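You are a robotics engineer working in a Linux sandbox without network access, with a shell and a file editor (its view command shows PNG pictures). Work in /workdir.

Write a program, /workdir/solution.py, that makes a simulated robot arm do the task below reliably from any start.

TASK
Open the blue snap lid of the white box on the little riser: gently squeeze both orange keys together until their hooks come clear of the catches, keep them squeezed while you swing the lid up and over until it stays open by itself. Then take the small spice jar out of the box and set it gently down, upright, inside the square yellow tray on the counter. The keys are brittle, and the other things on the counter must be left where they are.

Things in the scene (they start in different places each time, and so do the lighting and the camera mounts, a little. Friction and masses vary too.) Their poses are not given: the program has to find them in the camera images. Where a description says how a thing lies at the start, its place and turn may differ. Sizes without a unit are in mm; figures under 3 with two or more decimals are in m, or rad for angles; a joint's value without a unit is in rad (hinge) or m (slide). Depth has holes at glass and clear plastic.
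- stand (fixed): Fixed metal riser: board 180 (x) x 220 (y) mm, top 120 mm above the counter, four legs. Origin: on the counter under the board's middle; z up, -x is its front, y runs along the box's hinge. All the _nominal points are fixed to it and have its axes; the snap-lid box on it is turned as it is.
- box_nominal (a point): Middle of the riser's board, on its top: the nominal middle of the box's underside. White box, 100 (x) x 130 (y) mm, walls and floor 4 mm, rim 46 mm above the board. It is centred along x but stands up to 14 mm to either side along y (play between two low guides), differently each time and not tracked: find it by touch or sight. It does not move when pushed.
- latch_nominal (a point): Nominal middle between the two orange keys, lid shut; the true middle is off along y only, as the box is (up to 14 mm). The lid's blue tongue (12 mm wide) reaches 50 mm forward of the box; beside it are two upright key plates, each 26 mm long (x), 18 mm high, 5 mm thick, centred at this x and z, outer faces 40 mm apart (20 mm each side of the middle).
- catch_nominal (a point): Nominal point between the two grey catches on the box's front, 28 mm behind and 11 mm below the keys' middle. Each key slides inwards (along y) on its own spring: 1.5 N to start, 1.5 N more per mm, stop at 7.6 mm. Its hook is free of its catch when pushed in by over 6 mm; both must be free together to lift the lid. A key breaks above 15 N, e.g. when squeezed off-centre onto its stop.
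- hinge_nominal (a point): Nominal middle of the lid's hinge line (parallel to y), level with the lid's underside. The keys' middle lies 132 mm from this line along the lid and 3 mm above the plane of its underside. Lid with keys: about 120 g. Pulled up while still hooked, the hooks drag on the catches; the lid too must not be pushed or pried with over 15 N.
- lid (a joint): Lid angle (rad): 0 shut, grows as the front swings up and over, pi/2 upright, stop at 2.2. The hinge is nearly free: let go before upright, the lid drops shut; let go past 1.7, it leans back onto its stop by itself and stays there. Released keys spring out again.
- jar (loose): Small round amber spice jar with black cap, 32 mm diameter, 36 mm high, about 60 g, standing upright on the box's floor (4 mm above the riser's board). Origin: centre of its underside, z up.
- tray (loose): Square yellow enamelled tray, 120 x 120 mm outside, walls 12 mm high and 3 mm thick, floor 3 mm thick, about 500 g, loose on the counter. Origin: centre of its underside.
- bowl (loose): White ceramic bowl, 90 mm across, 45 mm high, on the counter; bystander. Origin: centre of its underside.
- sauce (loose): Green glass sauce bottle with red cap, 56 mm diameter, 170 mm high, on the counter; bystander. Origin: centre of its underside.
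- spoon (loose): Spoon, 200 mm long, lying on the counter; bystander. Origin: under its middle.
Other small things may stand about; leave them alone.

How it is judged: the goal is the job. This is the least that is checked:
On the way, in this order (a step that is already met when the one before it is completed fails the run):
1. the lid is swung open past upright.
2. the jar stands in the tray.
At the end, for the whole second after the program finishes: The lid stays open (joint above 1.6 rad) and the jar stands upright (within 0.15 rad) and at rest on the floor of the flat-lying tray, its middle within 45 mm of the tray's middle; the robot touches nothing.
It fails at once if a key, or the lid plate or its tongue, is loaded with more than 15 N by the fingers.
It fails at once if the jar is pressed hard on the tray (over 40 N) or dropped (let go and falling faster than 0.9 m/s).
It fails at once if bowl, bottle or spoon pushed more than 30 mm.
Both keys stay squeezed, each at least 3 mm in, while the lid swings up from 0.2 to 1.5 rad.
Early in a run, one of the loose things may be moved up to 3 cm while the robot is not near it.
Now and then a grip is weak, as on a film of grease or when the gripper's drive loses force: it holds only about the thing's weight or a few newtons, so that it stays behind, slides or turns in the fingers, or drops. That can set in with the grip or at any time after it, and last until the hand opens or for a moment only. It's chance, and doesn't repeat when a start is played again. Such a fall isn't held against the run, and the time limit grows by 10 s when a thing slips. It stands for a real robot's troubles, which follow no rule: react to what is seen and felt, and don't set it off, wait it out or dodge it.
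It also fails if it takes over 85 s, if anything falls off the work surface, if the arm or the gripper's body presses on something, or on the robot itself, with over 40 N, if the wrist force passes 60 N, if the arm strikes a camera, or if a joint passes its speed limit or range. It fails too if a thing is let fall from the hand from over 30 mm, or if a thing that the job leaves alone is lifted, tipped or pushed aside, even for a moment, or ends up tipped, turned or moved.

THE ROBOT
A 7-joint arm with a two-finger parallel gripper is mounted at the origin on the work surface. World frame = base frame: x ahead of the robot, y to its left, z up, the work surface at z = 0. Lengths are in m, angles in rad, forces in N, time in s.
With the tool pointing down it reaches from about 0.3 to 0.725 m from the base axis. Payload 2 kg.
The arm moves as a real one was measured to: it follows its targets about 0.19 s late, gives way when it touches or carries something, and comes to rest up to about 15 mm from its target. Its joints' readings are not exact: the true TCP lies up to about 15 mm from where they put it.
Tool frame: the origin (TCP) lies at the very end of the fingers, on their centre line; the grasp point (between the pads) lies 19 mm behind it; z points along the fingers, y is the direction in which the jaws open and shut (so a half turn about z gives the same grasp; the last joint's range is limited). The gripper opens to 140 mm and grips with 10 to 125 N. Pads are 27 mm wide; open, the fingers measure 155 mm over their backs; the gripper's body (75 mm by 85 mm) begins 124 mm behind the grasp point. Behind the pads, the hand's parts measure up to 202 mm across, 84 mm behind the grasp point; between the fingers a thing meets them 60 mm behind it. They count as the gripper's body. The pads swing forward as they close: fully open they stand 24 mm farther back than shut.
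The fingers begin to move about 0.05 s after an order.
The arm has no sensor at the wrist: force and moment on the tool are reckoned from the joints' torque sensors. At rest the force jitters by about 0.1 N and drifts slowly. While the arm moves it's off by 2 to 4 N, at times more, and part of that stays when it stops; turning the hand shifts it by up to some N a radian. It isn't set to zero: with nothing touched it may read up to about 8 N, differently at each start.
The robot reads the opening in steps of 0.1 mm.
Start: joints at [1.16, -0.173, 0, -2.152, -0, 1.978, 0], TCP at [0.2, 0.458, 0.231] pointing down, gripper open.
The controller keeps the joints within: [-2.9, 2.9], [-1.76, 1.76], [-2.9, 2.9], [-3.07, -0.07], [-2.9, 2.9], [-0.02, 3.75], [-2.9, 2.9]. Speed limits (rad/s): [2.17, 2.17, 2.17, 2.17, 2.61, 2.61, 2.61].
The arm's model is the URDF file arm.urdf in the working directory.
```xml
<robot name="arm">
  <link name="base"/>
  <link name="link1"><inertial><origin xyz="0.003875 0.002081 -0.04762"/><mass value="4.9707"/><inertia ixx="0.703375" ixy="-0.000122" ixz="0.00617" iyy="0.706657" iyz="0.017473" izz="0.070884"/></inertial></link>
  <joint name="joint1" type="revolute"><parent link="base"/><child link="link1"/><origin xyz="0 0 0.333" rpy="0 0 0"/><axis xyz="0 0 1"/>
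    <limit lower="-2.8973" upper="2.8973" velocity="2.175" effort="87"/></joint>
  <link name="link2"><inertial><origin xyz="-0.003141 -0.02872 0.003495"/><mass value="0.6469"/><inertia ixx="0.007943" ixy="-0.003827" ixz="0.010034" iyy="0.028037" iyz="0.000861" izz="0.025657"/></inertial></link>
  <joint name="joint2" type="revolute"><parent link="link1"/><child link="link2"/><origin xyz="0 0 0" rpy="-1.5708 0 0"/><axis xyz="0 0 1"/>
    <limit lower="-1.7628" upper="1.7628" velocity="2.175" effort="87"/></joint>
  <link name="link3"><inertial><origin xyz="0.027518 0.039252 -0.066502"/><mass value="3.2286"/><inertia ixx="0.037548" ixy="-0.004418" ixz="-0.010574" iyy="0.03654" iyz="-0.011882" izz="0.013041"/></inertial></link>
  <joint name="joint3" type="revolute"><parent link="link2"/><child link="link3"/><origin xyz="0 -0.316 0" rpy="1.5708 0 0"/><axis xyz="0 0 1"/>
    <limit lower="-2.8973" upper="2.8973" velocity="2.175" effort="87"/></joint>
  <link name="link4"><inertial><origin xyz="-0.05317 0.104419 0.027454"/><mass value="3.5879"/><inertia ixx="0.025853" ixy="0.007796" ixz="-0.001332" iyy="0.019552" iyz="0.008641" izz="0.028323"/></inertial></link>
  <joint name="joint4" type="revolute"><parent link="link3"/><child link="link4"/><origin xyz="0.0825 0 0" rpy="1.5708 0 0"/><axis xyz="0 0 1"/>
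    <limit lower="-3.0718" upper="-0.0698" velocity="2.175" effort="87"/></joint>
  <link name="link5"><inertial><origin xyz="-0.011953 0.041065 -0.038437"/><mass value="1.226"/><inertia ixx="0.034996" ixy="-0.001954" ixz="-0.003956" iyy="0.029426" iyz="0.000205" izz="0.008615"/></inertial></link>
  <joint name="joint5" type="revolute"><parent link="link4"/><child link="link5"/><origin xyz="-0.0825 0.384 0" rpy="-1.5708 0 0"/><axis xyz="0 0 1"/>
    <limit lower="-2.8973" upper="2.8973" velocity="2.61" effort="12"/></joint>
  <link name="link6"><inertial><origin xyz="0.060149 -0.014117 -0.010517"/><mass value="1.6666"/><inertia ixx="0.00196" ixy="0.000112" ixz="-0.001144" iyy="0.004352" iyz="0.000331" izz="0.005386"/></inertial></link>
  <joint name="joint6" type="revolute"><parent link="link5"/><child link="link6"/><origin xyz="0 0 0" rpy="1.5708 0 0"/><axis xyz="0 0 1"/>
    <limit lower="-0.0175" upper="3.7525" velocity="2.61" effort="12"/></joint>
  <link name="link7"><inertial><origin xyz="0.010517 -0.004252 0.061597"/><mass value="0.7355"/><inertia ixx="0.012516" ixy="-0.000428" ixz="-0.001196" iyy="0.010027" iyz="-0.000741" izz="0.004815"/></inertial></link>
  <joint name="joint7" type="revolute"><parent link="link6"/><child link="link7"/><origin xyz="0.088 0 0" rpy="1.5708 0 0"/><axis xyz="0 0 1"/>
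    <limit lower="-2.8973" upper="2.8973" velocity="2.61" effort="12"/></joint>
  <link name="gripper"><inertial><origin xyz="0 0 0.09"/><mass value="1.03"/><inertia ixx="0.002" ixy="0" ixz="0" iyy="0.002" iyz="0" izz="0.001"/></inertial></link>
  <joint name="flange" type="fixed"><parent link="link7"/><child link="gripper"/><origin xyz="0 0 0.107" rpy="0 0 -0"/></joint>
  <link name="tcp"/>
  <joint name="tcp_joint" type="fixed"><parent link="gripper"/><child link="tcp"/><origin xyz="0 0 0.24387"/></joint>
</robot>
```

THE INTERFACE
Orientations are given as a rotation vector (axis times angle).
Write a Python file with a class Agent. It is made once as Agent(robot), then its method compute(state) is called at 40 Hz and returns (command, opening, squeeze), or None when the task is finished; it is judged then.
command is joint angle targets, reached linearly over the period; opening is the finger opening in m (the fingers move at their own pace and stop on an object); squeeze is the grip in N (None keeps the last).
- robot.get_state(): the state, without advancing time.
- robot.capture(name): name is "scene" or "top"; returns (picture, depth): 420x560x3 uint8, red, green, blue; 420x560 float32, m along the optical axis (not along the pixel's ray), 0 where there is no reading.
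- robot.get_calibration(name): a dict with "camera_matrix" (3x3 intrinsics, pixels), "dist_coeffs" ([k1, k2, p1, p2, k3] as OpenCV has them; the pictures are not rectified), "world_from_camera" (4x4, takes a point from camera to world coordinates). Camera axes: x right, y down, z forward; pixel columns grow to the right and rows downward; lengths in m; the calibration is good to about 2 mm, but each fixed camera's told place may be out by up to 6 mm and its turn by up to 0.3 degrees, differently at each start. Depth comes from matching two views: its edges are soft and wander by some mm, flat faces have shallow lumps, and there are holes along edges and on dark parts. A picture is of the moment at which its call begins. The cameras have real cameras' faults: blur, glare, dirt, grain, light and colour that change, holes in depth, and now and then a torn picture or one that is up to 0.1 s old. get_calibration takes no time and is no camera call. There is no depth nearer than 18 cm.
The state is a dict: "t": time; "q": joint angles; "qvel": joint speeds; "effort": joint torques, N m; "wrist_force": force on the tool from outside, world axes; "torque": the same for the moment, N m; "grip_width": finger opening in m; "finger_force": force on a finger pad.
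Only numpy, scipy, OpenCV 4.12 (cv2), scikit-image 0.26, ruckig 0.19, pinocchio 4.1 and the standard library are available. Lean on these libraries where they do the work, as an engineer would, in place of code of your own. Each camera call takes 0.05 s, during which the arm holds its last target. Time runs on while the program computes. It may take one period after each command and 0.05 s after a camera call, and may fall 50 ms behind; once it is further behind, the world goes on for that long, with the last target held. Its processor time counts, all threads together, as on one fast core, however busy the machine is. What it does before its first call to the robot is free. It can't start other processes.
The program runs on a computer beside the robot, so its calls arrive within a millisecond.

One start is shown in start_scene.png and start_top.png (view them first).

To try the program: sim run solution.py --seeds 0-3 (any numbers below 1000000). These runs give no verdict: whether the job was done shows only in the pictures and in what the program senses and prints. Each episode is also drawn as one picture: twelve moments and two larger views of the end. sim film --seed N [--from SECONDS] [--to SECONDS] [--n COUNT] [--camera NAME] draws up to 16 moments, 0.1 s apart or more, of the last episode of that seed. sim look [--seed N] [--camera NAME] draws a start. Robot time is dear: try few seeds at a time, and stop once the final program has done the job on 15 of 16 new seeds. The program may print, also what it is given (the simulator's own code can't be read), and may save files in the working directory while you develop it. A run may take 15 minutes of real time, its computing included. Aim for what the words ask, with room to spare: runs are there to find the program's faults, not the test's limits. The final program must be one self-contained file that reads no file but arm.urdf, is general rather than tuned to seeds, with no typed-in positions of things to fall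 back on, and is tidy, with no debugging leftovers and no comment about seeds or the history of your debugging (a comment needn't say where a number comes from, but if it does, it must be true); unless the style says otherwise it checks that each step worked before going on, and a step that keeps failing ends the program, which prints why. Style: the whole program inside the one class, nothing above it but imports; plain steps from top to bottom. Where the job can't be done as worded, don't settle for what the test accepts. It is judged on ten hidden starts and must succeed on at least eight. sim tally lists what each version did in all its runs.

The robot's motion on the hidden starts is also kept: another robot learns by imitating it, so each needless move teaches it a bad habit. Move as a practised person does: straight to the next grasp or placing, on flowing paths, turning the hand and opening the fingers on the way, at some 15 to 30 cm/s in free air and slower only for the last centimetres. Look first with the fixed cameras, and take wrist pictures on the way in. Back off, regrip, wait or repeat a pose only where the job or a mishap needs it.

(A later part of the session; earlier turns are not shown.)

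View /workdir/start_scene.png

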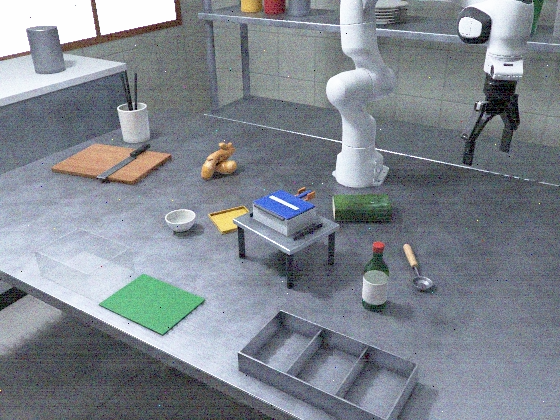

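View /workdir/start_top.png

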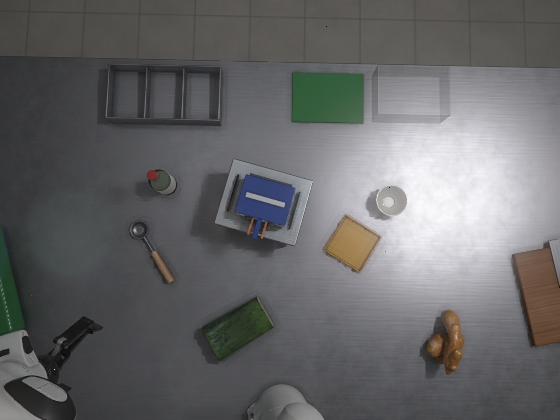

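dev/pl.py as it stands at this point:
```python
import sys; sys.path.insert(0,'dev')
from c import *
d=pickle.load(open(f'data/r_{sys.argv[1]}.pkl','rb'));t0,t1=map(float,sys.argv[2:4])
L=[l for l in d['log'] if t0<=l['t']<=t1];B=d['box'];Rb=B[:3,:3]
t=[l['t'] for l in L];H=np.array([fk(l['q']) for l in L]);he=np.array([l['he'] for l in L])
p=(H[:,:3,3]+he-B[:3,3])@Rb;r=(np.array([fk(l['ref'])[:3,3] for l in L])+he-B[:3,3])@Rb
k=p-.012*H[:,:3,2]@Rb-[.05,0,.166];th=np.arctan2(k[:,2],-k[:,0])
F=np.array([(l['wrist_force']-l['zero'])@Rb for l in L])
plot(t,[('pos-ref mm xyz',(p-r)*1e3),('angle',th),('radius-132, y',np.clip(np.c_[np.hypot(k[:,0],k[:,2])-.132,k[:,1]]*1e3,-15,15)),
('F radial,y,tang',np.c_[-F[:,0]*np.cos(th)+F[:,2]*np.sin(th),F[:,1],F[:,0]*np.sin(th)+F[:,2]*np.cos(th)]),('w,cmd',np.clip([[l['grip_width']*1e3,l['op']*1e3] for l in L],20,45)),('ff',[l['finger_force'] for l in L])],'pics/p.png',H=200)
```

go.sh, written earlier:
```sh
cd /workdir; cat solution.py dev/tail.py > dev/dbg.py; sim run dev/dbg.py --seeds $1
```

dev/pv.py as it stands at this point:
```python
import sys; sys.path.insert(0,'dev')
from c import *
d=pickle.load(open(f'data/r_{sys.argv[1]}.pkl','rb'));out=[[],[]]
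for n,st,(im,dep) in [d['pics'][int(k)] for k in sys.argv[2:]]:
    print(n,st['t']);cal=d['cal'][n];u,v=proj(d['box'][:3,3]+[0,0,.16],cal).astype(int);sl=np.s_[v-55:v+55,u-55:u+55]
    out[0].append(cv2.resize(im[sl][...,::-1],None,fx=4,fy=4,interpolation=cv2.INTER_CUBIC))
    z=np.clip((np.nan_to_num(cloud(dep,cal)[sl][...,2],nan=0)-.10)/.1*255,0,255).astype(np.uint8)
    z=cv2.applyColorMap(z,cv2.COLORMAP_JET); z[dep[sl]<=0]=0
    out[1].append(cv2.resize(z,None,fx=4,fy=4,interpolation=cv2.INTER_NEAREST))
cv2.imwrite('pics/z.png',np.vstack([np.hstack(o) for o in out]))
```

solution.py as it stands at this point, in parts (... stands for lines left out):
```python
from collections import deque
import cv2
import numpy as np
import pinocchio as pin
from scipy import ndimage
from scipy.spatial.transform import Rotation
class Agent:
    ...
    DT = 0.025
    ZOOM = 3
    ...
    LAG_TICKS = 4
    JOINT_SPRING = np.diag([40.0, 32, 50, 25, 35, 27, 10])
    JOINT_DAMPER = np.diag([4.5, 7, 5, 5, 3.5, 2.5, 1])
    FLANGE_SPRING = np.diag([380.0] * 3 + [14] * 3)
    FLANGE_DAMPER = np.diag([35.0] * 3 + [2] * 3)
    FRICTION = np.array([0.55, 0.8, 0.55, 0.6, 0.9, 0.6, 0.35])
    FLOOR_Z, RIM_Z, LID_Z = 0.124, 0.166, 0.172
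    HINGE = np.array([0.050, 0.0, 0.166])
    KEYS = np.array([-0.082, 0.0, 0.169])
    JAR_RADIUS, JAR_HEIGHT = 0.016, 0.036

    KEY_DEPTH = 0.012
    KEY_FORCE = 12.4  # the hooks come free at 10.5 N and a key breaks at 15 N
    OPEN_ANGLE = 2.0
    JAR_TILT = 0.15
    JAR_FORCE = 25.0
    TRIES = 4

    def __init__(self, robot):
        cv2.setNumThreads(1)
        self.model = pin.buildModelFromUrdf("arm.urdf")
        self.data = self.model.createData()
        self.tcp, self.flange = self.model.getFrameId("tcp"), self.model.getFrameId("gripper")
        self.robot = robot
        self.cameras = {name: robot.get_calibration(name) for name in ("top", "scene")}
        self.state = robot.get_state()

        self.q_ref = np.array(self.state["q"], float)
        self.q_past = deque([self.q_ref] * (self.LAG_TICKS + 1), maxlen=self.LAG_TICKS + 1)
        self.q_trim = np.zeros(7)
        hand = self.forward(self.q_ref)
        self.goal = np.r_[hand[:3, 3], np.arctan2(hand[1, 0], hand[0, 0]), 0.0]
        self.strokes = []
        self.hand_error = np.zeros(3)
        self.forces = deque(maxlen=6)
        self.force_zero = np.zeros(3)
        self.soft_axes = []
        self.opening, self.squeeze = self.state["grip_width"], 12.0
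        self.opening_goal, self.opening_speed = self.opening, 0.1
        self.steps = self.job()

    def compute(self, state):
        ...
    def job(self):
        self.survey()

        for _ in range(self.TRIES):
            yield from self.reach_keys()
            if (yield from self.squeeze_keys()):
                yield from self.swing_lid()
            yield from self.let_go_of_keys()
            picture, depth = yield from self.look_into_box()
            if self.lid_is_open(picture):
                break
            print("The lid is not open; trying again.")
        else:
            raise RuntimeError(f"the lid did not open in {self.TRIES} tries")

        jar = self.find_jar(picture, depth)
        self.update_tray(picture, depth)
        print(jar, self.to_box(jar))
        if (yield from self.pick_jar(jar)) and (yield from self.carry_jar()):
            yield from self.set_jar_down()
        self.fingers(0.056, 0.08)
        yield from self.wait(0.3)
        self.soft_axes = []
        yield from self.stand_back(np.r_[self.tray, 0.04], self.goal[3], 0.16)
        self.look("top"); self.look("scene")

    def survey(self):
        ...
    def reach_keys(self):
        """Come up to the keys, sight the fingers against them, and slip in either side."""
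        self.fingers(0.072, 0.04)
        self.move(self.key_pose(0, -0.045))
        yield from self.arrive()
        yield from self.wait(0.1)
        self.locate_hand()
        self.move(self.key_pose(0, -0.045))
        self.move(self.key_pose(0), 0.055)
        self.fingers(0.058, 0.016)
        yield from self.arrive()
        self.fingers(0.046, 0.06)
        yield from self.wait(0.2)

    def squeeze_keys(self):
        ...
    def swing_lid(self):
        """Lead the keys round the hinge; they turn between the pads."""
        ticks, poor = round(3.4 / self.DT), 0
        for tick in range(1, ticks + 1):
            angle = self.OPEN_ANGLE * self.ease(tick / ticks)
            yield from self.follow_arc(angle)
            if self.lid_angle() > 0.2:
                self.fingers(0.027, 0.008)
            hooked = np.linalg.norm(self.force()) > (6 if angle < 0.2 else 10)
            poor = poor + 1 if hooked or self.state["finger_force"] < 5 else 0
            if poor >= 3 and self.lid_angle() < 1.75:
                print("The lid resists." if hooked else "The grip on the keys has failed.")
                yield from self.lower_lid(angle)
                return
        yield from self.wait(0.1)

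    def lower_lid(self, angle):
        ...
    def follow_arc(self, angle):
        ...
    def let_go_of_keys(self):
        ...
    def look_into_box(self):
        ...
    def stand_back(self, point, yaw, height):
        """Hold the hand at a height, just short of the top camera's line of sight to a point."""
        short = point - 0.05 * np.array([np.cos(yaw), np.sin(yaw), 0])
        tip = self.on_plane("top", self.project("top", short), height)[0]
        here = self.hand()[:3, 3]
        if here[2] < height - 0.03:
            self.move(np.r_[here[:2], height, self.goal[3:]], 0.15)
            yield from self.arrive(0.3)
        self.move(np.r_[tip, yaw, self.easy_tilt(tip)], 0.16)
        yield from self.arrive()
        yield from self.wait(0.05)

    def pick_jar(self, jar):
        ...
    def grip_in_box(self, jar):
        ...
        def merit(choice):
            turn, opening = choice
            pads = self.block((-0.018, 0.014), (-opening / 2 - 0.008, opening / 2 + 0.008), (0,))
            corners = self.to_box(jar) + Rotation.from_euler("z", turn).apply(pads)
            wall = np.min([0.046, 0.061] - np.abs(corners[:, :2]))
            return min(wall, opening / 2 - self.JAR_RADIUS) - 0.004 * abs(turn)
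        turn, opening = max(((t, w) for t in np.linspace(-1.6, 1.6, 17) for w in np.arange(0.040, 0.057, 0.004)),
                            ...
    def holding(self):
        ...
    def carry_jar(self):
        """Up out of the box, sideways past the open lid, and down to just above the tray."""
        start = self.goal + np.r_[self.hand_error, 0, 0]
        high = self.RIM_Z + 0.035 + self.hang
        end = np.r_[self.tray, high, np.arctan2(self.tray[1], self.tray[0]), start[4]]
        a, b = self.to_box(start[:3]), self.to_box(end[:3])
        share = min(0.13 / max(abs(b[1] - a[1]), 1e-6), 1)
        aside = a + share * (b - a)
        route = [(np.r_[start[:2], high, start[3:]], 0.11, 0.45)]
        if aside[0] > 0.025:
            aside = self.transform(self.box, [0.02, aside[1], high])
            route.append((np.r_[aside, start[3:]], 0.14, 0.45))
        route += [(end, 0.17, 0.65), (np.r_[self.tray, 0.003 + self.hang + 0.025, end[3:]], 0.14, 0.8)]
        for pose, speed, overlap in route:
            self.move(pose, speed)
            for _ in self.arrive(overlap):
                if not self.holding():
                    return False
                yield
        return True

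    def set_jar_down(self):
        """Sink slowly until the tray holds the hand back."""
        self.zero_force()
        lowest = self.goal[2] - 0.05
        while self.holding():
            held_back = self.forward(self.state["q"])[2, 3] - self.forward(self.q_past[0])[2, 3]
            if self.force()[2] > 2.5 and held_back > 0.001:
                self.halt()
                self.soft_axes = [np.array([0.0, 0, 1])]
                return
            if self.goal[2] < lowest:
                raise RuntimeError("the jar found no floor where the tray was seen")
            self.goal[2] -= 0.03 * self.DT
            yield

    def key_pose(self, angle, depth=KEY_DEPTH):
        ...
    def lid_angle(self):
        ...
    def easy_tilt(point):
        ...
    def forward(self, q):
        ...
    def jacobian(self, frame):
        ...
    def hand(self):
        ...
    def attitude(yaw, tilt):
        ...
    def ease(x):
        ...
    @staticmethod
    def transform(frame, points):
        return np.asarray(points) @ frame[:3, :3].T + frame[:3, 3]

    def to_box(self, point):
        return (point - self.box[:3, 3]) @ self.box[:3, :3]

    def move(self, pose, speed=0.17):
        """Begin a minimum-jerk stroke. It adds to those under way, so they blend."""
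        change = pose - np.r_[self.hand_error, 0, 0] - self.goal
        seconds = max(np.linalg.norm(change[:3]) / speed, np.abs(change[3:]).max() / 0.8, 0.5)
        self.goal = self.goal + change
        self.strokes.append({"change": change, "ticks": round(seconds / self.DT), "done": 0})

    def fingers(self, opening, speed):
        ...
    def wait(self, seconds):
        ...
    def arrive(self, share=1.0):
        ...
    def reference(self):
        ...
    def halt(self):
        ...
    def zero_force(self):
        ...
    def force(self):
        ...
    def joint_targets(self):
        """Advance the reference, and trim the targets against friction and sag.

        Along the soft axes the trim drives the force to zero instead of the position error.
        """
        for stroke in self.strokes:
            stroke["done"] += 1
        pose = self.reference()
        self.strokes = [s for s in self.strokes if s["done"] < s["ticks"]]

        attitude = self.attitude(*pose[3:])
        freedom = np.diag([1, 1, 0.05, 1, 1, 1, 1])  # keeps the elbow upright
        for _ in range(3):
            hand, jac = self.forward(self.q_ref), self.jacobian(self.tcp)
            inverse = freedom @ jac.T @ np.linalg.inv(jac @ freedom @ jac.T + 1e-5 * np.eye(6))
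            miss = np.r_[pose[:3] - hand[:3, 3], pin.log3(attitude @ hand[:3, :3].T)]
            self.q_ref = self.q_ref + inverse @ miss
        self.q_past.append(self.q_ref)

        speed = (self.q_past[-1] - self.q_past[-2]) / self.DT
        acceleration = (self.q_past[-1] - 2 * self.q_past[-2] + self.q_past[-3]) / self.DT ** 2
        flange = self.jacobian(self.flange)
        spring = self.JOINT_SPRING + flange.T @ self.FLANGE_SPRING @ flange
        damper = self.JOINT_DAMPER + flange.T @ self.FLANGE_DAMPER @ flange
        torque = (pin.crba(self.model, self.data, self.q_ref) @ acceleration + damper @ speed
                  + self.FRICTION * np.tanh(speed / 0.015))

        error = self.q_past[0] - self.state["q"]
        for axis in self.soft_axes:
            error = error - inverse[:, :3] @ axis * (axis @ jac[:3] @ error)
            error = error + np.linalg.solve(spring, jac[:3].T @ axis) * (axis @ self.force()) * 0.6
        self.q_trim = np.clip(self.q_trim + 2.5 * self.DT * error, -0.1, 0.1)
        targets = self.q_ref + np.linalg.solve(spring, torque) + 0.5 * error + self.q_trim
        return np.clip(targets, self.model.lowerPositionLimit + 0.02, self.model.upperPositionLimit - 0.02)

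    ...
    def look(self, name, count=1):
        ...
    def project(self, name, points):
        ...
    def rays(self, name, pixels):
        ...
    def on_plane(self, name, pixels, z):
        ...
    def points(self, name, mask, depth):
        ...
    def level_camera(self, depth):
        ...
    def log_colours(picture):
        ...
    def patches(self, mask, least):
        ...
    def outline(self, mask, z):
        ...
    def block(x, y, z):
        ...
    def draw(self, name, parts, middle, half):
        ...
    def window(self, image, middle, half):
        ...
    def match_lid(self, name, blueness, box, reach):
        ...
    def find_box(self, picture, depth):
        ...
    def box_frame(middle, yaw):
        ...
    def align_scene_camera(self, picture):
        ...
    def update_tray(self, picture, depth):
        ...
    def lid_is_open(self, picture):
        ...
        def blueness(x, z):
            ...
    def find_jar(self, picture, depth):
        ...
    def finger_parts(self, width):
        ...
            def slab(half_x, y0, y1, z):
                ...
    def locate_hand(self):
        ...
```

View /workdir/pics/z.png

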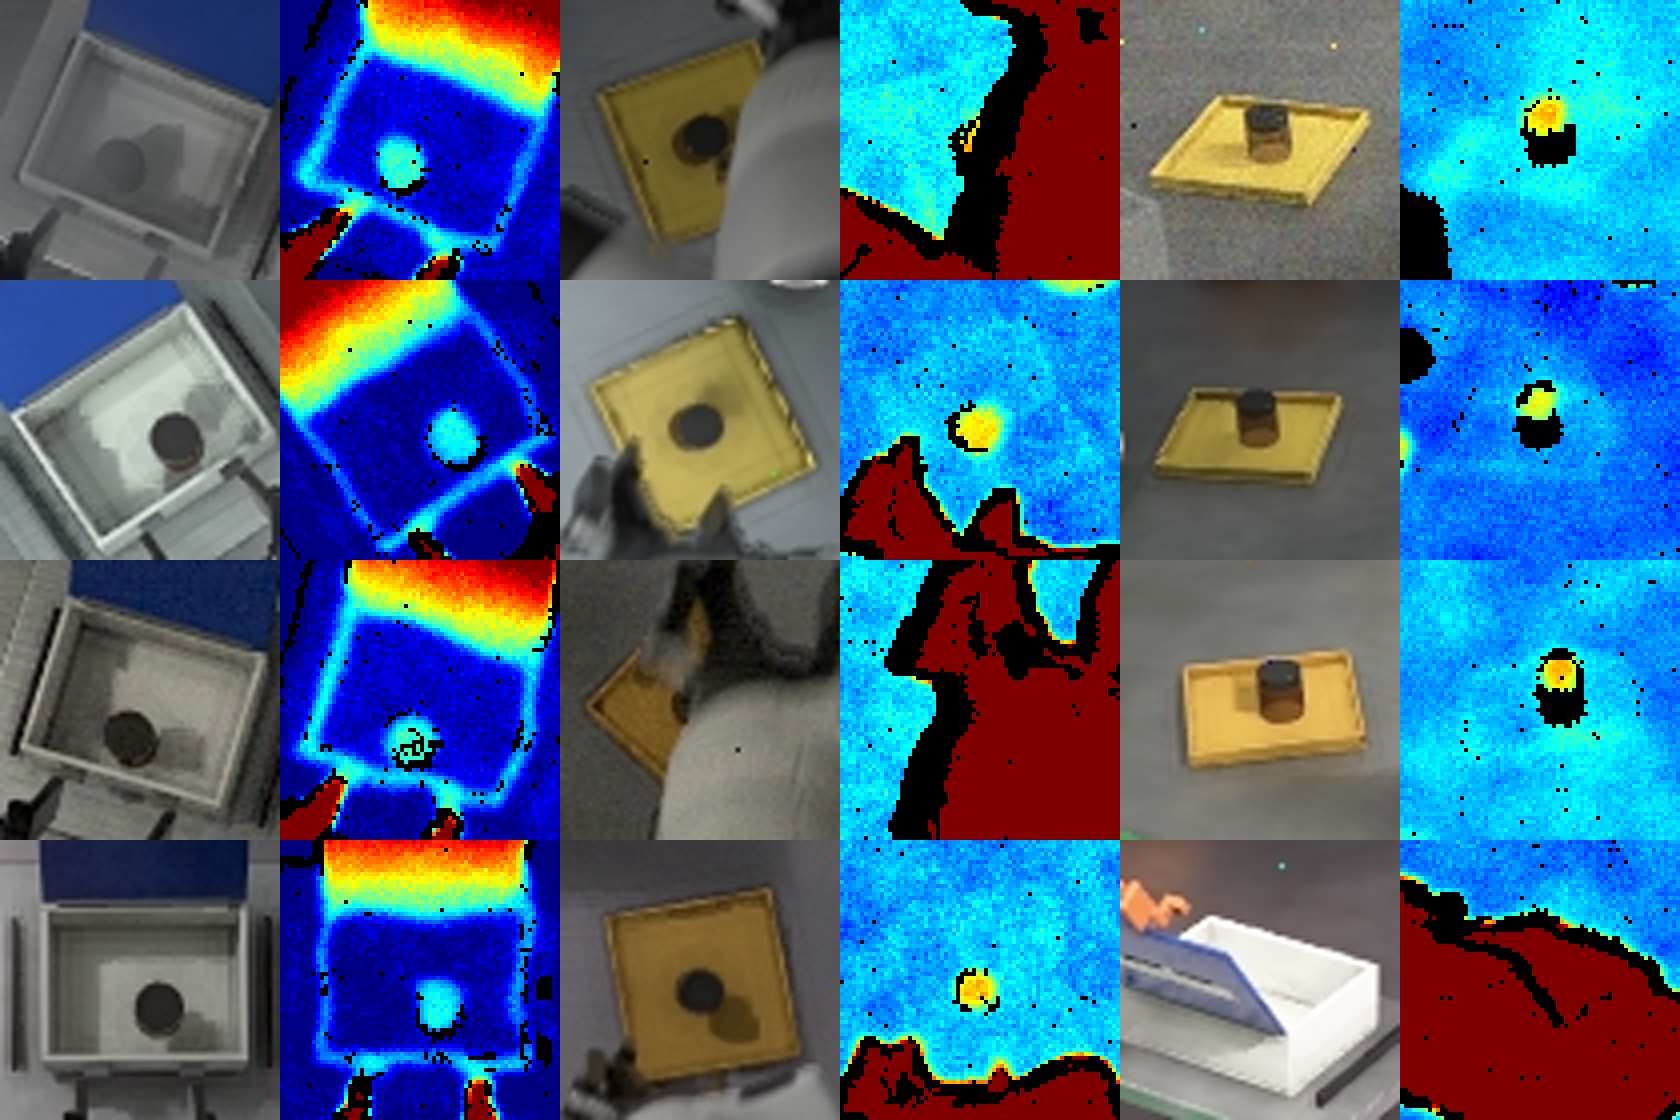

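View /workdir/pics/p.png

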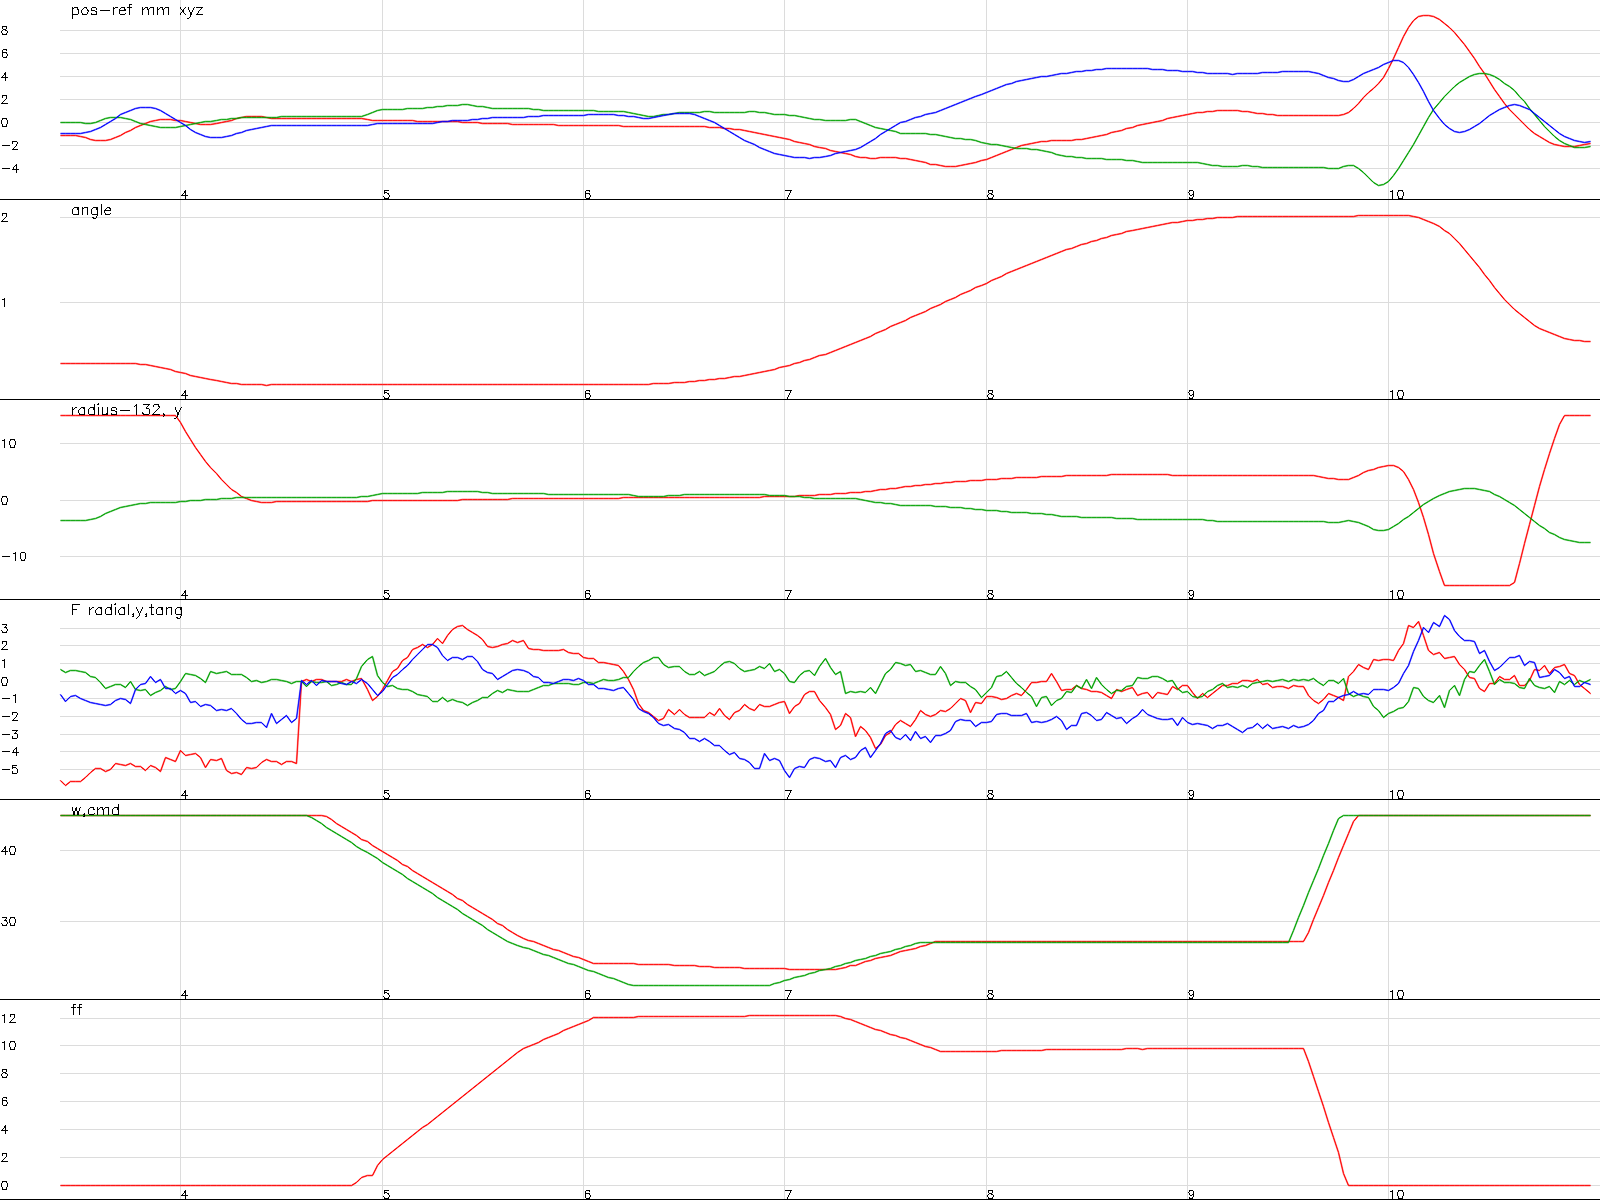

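```bash
cd /workdir; python3 - <<'E'
s=open('solution.py').read()
s=s.replace('''        seconds = max(np.linalg.norm(change[:3]) / speed, np.abs(change[3:]).max() / 0.8, 0.5)
''','''        turn = self.attitude(*pose[3:])[:, 2] - self.attitude(*self.goal[3:])[:, 2]
        tip, wrist = np.linalg.norm(change[:3]), np.linalg.norm(change[:3] - 0.35 * turn)
        seconds = max(tip / speed, wrist / 0.18, 2.5 * np.sqrt(max(tip, wrist)), np.abs(change[3:]).max() / 0.7, 0.5)
''').replace("speed=0.17","speed=0.16")
s=s.replace('''        return np.clip(targets, self.model.lowerPositionLimit + 0.02, self.model.upperPositionLimit - 0.02)
''','''        step = 0.7 * self.model.velocityLimit * self.DT
        targets = np.clip(targets, self.q_sent - step, self.q_sent + step)
        self.q_sent = np.clip(targets, self.model.lowerPositionLimit + 0.02, self.model.upperPositionLimit - 0.02)
        return self.q_sent
''').replace('''self.q_ref = np.array(self.state["q"], float)''','''self.q_ref = self.q_sent = np.array(self.state["q"], float)''')
s=s.replace('''        ticks, poor = round(3.4 / self.DT), 0
''','''        ticks, poor, shut = round(3.4 / self.DT), 0, self.lid_angle()
''').replace("> (6 if angle < 0.2 else 10)","> (6.5 if self.lid_angle() < shut + 0.04 else 11)")
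s=s.replace('''            wall = np.min([0.046, 0.061] - np.abs(corners[:, :2]))
            return min(wall, opening / 2 - self.JAR_RADIUS) - 0.004 * abs(turn)
''','''            gaps = np.r_[[0.046, 0.061] - np.abs(corners[:, :2]).max(axis=0), opening / 2 - self.JAR_RADIUS]
            return -np.exp(-gaps / 0.004).sum() - 0.3 * abs(turn)
''')
s=s.replace("JAR_FORCE = 25.0","JAR_FORCE = 18.0").replace("self.hang + 0.025, end","self.hang + 0.018, end").replace("0.03 * self.DT","0.022 * self.DT").replace("(end, 0.17, 0.65)","(end, 0.15, 0.6)")
s=s.replace('''        if (yield from self.pick_jar(jar)) and (yield from self.carry_jar()):
            yield from self.set_jar_down()
''','''        if (yield from self.pick_jar(jar)) and (yield from self.carry_jar()):
            yield from self.set_jar_down()
        if not self.holding():
            print("LOST", self.hand()[:3, 3])
            self.halt()
''').replace('''        yield from self.stand_back(np.r_[self.tray, 0.04], self.goal[3], 0.16)
''','''        here = self.hand()[:3, 3]
        yield from self.stand_back(np.r_[here[:2], 0.04], self.goal[3], max(0.16, here[2]))
''').replace("        yield from self.wait(0.05)\n","        yield from self.wait(0.1)\n")
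open('solution.py','w').write(s)
E
bash dev/go.sh 4-11 | grep -v -E "follow_arc w|let_go|^ +[0-9.]+ (swing_lid|reach_keys) "
```

```text
seed 4: ran (20.27 s, 0.12 s of it while the program computed)
  peaks (forces smoothed over 0.04 s; joint_speed as a share of its limit): {'wrist_N': 4.53, 'joint_speed': 0.53}
  printed:
    4.89 squeeze_keys w=49.3 ff=0.0
    10.12 look_into_box/stand_back w=44.1 ff=0.0
    jar score 0.9353663
    [0.56320657 0.04023137 0.124     ] [-0.013  0.001  0.124]
    11.42 pick_jar w=60.0 ff=0.0
    13.52 carry_jar w=30.7 ff=18.6
    16.09 set_jar_down w=30.7 ff=18.5
    17.07  w=30.7 ff=18.7
    17.37 stand_back w=34.6 ff=0.0
    18.87  w=55.9 ff=0.0
    data/r_58_4.pkl hand_error [-0.012   0.0015 -0.0075] tray [ 0.52472833 -0.26223889]
seed 5: ran (20.37 s, 0.1 s of it while the program computed)
  peaks (forces smoothed over 0.04 s; joint_speed as a share of its limit): {'wrist_N': 4.67, 'joint_speed': 0.57}
  printed:
    4.50 squeeze_keys w=49.3 ff=0.0
    9.72 look_into_box/stand_back w=44.1 ff=0.0
    jar score 0.8111977
    [0.47821122 0.10271165 0.124     ] [-0.028  0.011  0.124]
    11.00 pick_jar w=60.0 ff=0.0
    13.00 carry_jar w=30.7 ff=18.4
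    16.23 set_jar_down w=30.7 ff=18.1
    17.15  w=30.7 ff=18.4
    17.45 stand_back w=34.6 ff=0.0
    18.98  w=55.9 ff=0.0
    data/r_51_9.pkl hand_error [-0.006  0.    -0.006] tray [ 0.53942194 -0.34994824]
seed 6: ran (19.69 s, 0.09 s of it while the program computed)
  peaks (forces smoothed over 0.04 s; joint_speed as a share of its limit): {'wrist_N': 4.03, 'joint_speed': 0.56}
  printed:
    4.74 squeeze_keys w=49.3 ff=0.0
    9.99 look_into_box/stand_back w=44.1 ff=0.0
    jar score 0.90712464
    [0.5361196  0.08564774 0.124     ] [-0.017 -0.01   0.124]
    11.29 pick_jar w=60.0 ff=0.0
    13.34 carry_jar w=30.7 ff=18.4
    15.87 set_jar_down w=30.1 ff=23.8
    16.49  w=30.1 ff=23.8
    16.79 stand_back w=34.5 ff=0.0
    18.29  w=55.9 ff=0.0
    data/r_55_10.pkl hand_error [-0.0075  0.     -0.009 ] tray [ 0.57173822 -0.20052342]
seed 7: ran (19.97 s, 0.09 s of it while the program computed)
  peaks (forces smoothed over 0.04 s; joint_speed as a share of its limit): {'wrist_N': 3.86, 'joint_speed': 0.46}
  printed:
    4.72 squeeze_keys w=49.3 ff=0.0
    9.94 look_into_box/stand_back w=44.1 ff=0.0
    jar score 0.87250775
    [0.60315783 0.0893402  0.124     ] [-0.016 -0.003  0.124]
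    11.27 pick_jar w=60.0 ff=0.0
    13.37 carry_jar w=30.7 ff=18.4
    15.84 set_jar_down w=30.7 ff=18.3
    16.87  w=30.7 ff=18.5
    17.17 stand_back w=34.6 ff=0.0
    18.57  w=55.9 ff=0.0
    data/r_62_9.pkl hand_error [-0.0075 -0.0015 -0.009 ] tray [ 0.51033505 -0.17369957]
seed 8: ran (19.32 s, 0.1 s of it while the program computed)
  peaks (forces smoothed over 0.04 s; joint_speed as a share of its limit): {'wrist_N': 4.2, 'joint_speed': 0.52}
  printed:
    4.62 squeeze_keys w=49.3 ff=0.0
    9.85 look_into_box/stand_back w=44.1 ff=0.0
    jar score 0.8051838
    [0.4809103  0.05914995 0.124     ] [-2.80000000e-02 -4.05723924e-20  1.24000000e-01]
    11.12 pick_jar w=60.0 ff=0.0
    13.10 carry_jar w=30.7 ff=18.3
    15.32 set_jar_down w=30.7 ff=18.2
    16.38  w=30.7 ff=18.5
    16.68 stand_back w=34.6 ff=0.0
    17.93  w=55.9 ff=0.0
    data/r_51_6.pkl hand_error [-0.0075 -0.0015 -0.0075] tray [ 0.44382169 -0.15649966]
seed 9: ran (20.25 s, 0.12 s of it while the program computed)
  peaks (forces smoothed over 0.04 s; joint_speed as a share of its limit): {'wrist_N': 4.38, 'joint_speed': 0.51}
  printed:
    5.22 squeeze_keys w=49.3 ff=0.0
    10.47 look_into_box/stand_back w=44.1 ff=0.0
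    jar score 0.8461891
    [0.63248835 0.02876875 0.124     ] [-0.028 -0.004  0.124]
    11.80 pick_jar w=60.0 ff=0.0
    13.90 carry_jar w=30.7 ff=18.6
    16.05 set_jar_down w=30.7 ff=18.4
    17.10  w=30.7 ff=18.6
    17.40 stand_back w=34.6 ff=0.0
    18.85  w=55.9 ff=0.0
    data/r_66_2.pkl hand_error [-0.003   0.003  -0.0075] tray [ 0.54342181 -0.14913271]
seed 10: ran (19.67 s, 0.1 s of it while the program computed)
  peaks (forces smoothed over 0.04 s; joint_speed as a share of its limit): {'wrist_N': 4.19, 'joint_speed': 0.51}
  printed:
    4.83 squeeze_keys w=49.3 ff=0.0
    10.05 look_into_box/stand_back w=44.1 ff=0.0
    jar score 0.84628916
    [0.51023968 0.00364111 0.124     ] [-0.021  0.011  0.124]
    11.32 pick_jar w=60.0 ff=0.0
    13.35 carry_jar w=30.7 ff=18.5
    15.72 set_jar_down w=30.7 ff=18.3
    16.75  w=30.7 ff=18.6
    17.05 stand_back w=34.6 ff=0.0
    18.27  w=55.9 ff=0.0
    data/r_52_-2.pkl hand_error [-0.012   0.0015 -0.006 ] tray [ 0.39627911 -0.226177  ]
seed 11: ran (20.42 s, 0.1 s of it while the program computed)
  peaks (forces smoothed over 0.04 s; joint_speed as a share of its limit): {'wrist_N': 3.72, 'joint_speed': 0.46}
  printed:
    4.72 squeeze_keys w=49.3 ff=0.0
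    9.95 look_into_box/stand_back w=44.1 ff=0.0
    jar score 0.86310595
    [0.62470019 0.10364508 0.124     ] [-0.012  0.001  0.124]
    11.25 pick_jar w=60.0 ff=0.0
    13.35 carry_jar w=30.7 ff=18.7
    16.25 set_jar_down w=30.7 ff=18.5
    17.30  w=30.7 ff=18.7
    17.60 stand_back w=34.6 ff=0.0
    19.02  w=55.9 ff=0.0
    data/r_63_10.pkl hand_error [-0.0135 -0.0045 -0.0075] tray [ 0.48376193 -0.25430479]
seed 4 drawn, picture: /workdir/pics/film_21_4.png
seed 5 drawn, picture: /workdir/pics/film_21_5.png
seed 6 drawn, picture: /workdir/pics/film_21_6.png
seed 7 drawn, picture: /workdir/pics/film_21_7.png
seed 8 drawn, picture: /workdir/pics/film_21_8.png
seed 9 drawn, picture: /workdir/pics/film_21_9.png
seed 10 drawn, picture: /workdir/pics/film_21_10.png
seed 11 drawn, picture: /workdir/pics/film_21_11.png
8 run
```

```bash
cd /workdir; python3 dev/pl.py 55_10 12 19; cat > dev/ends.py <<'E'
import sys,cv2,numpy as np
ims=[cv2.imread(f)[675:] for f in sys.argv[1:]]
ims=[np.hstack([i[100:350,170:520],i[130:380,680:1030]]) for i in ims]
for i,f in zip(ims,sys.argv[1:]): cv2.putText(i,f.split('_')[-1],(5,20),0,.6,(0,255,255),2)
if len(ims)%2: ims.append(ims[0]*0)
cv2.imwrite('pics/z.png',np.vstack([np.hstack(ims[k:k+2]) for k in range(0,len(ims),2)]))
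E
python3 dev/ends.py pics/film_21_{4,5,6,7,8,9,10,11}.png
```

View /workdir/pics/z.png

View /workdir/pics/p.png

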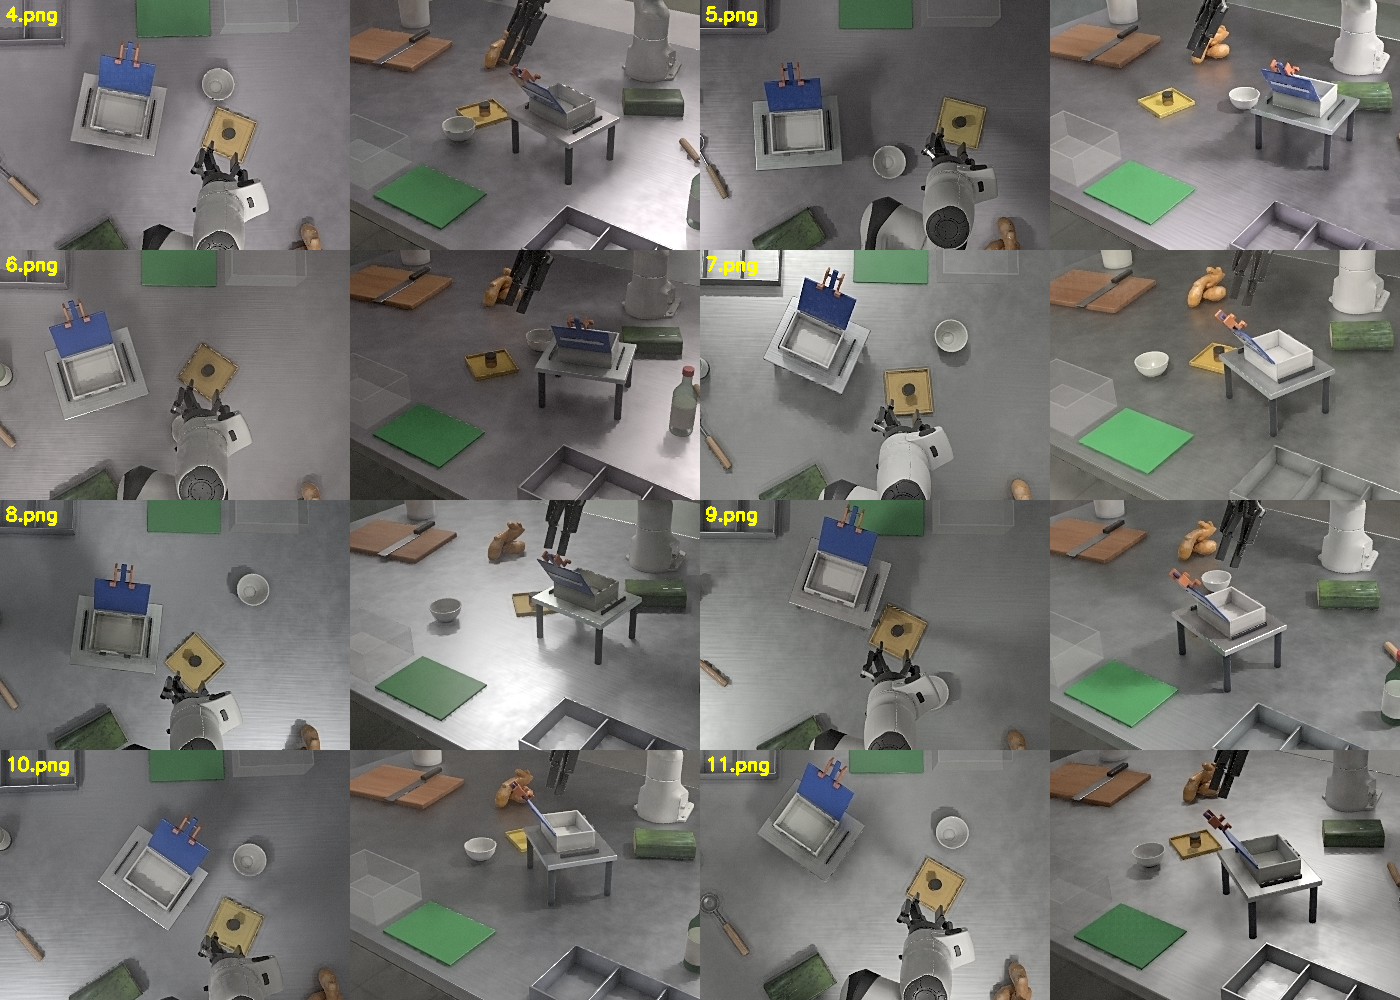

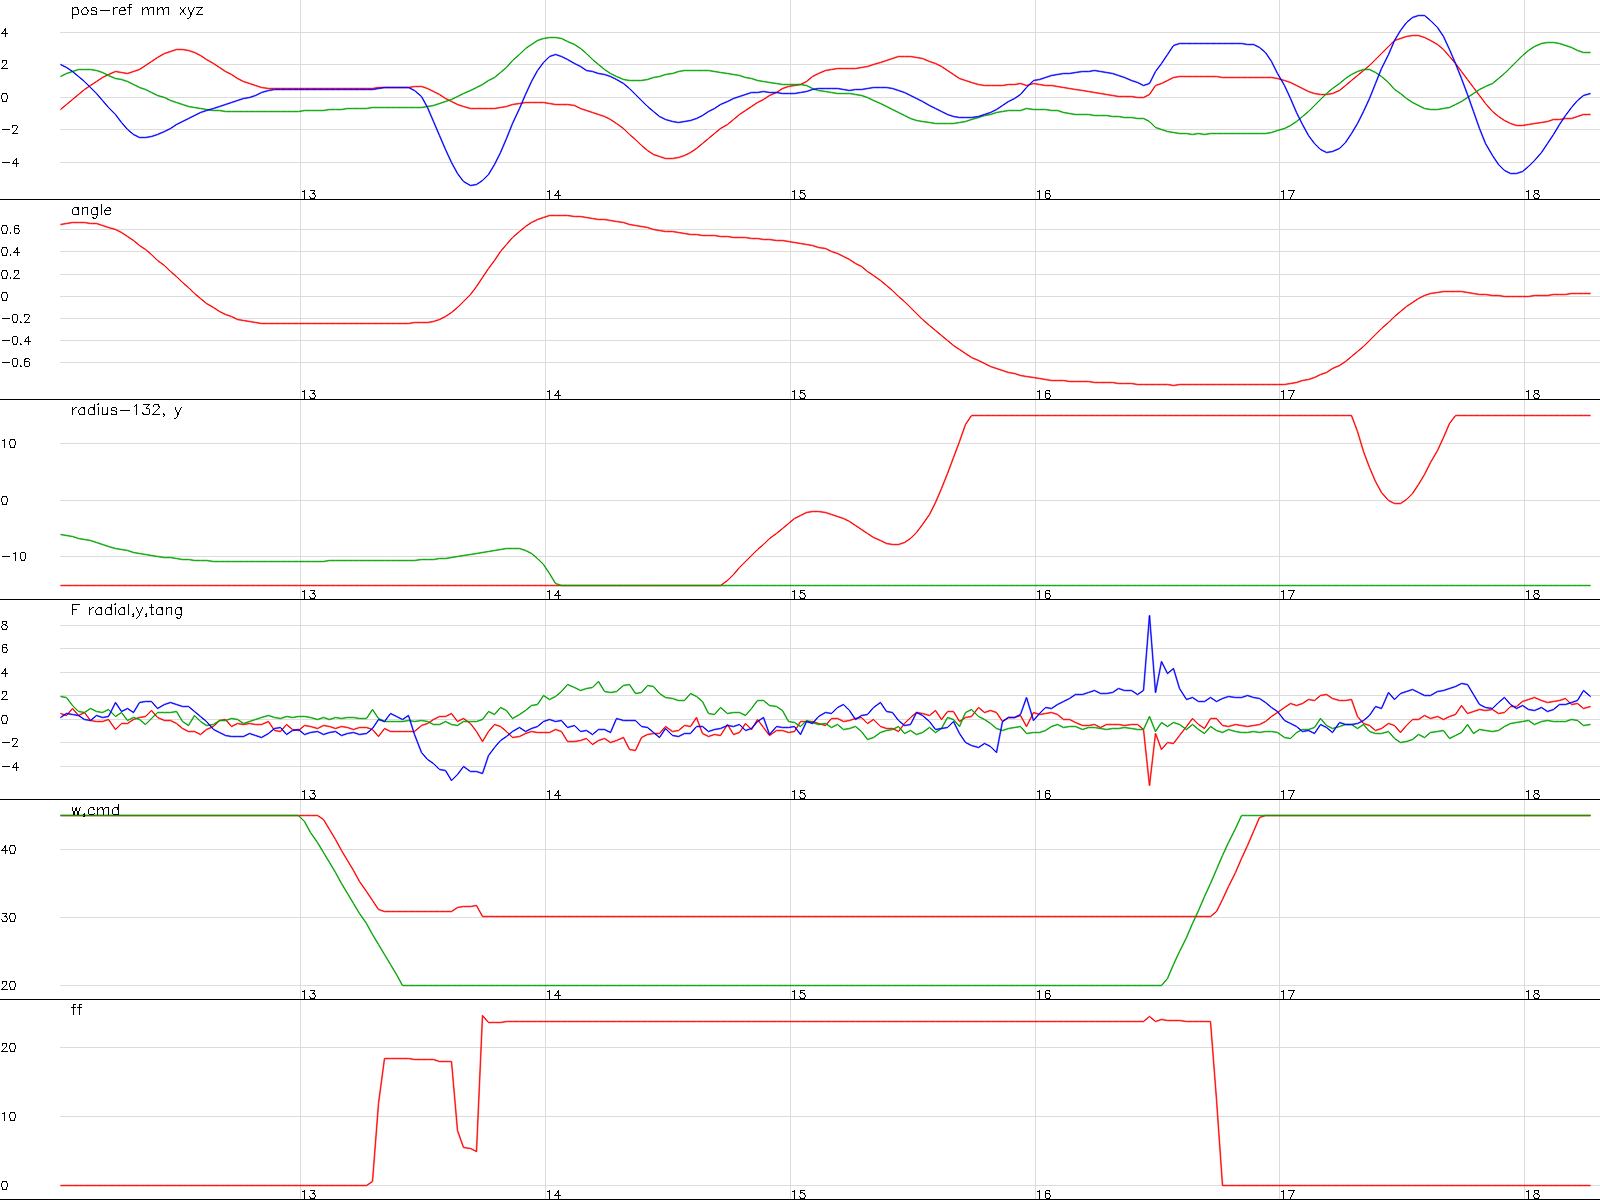

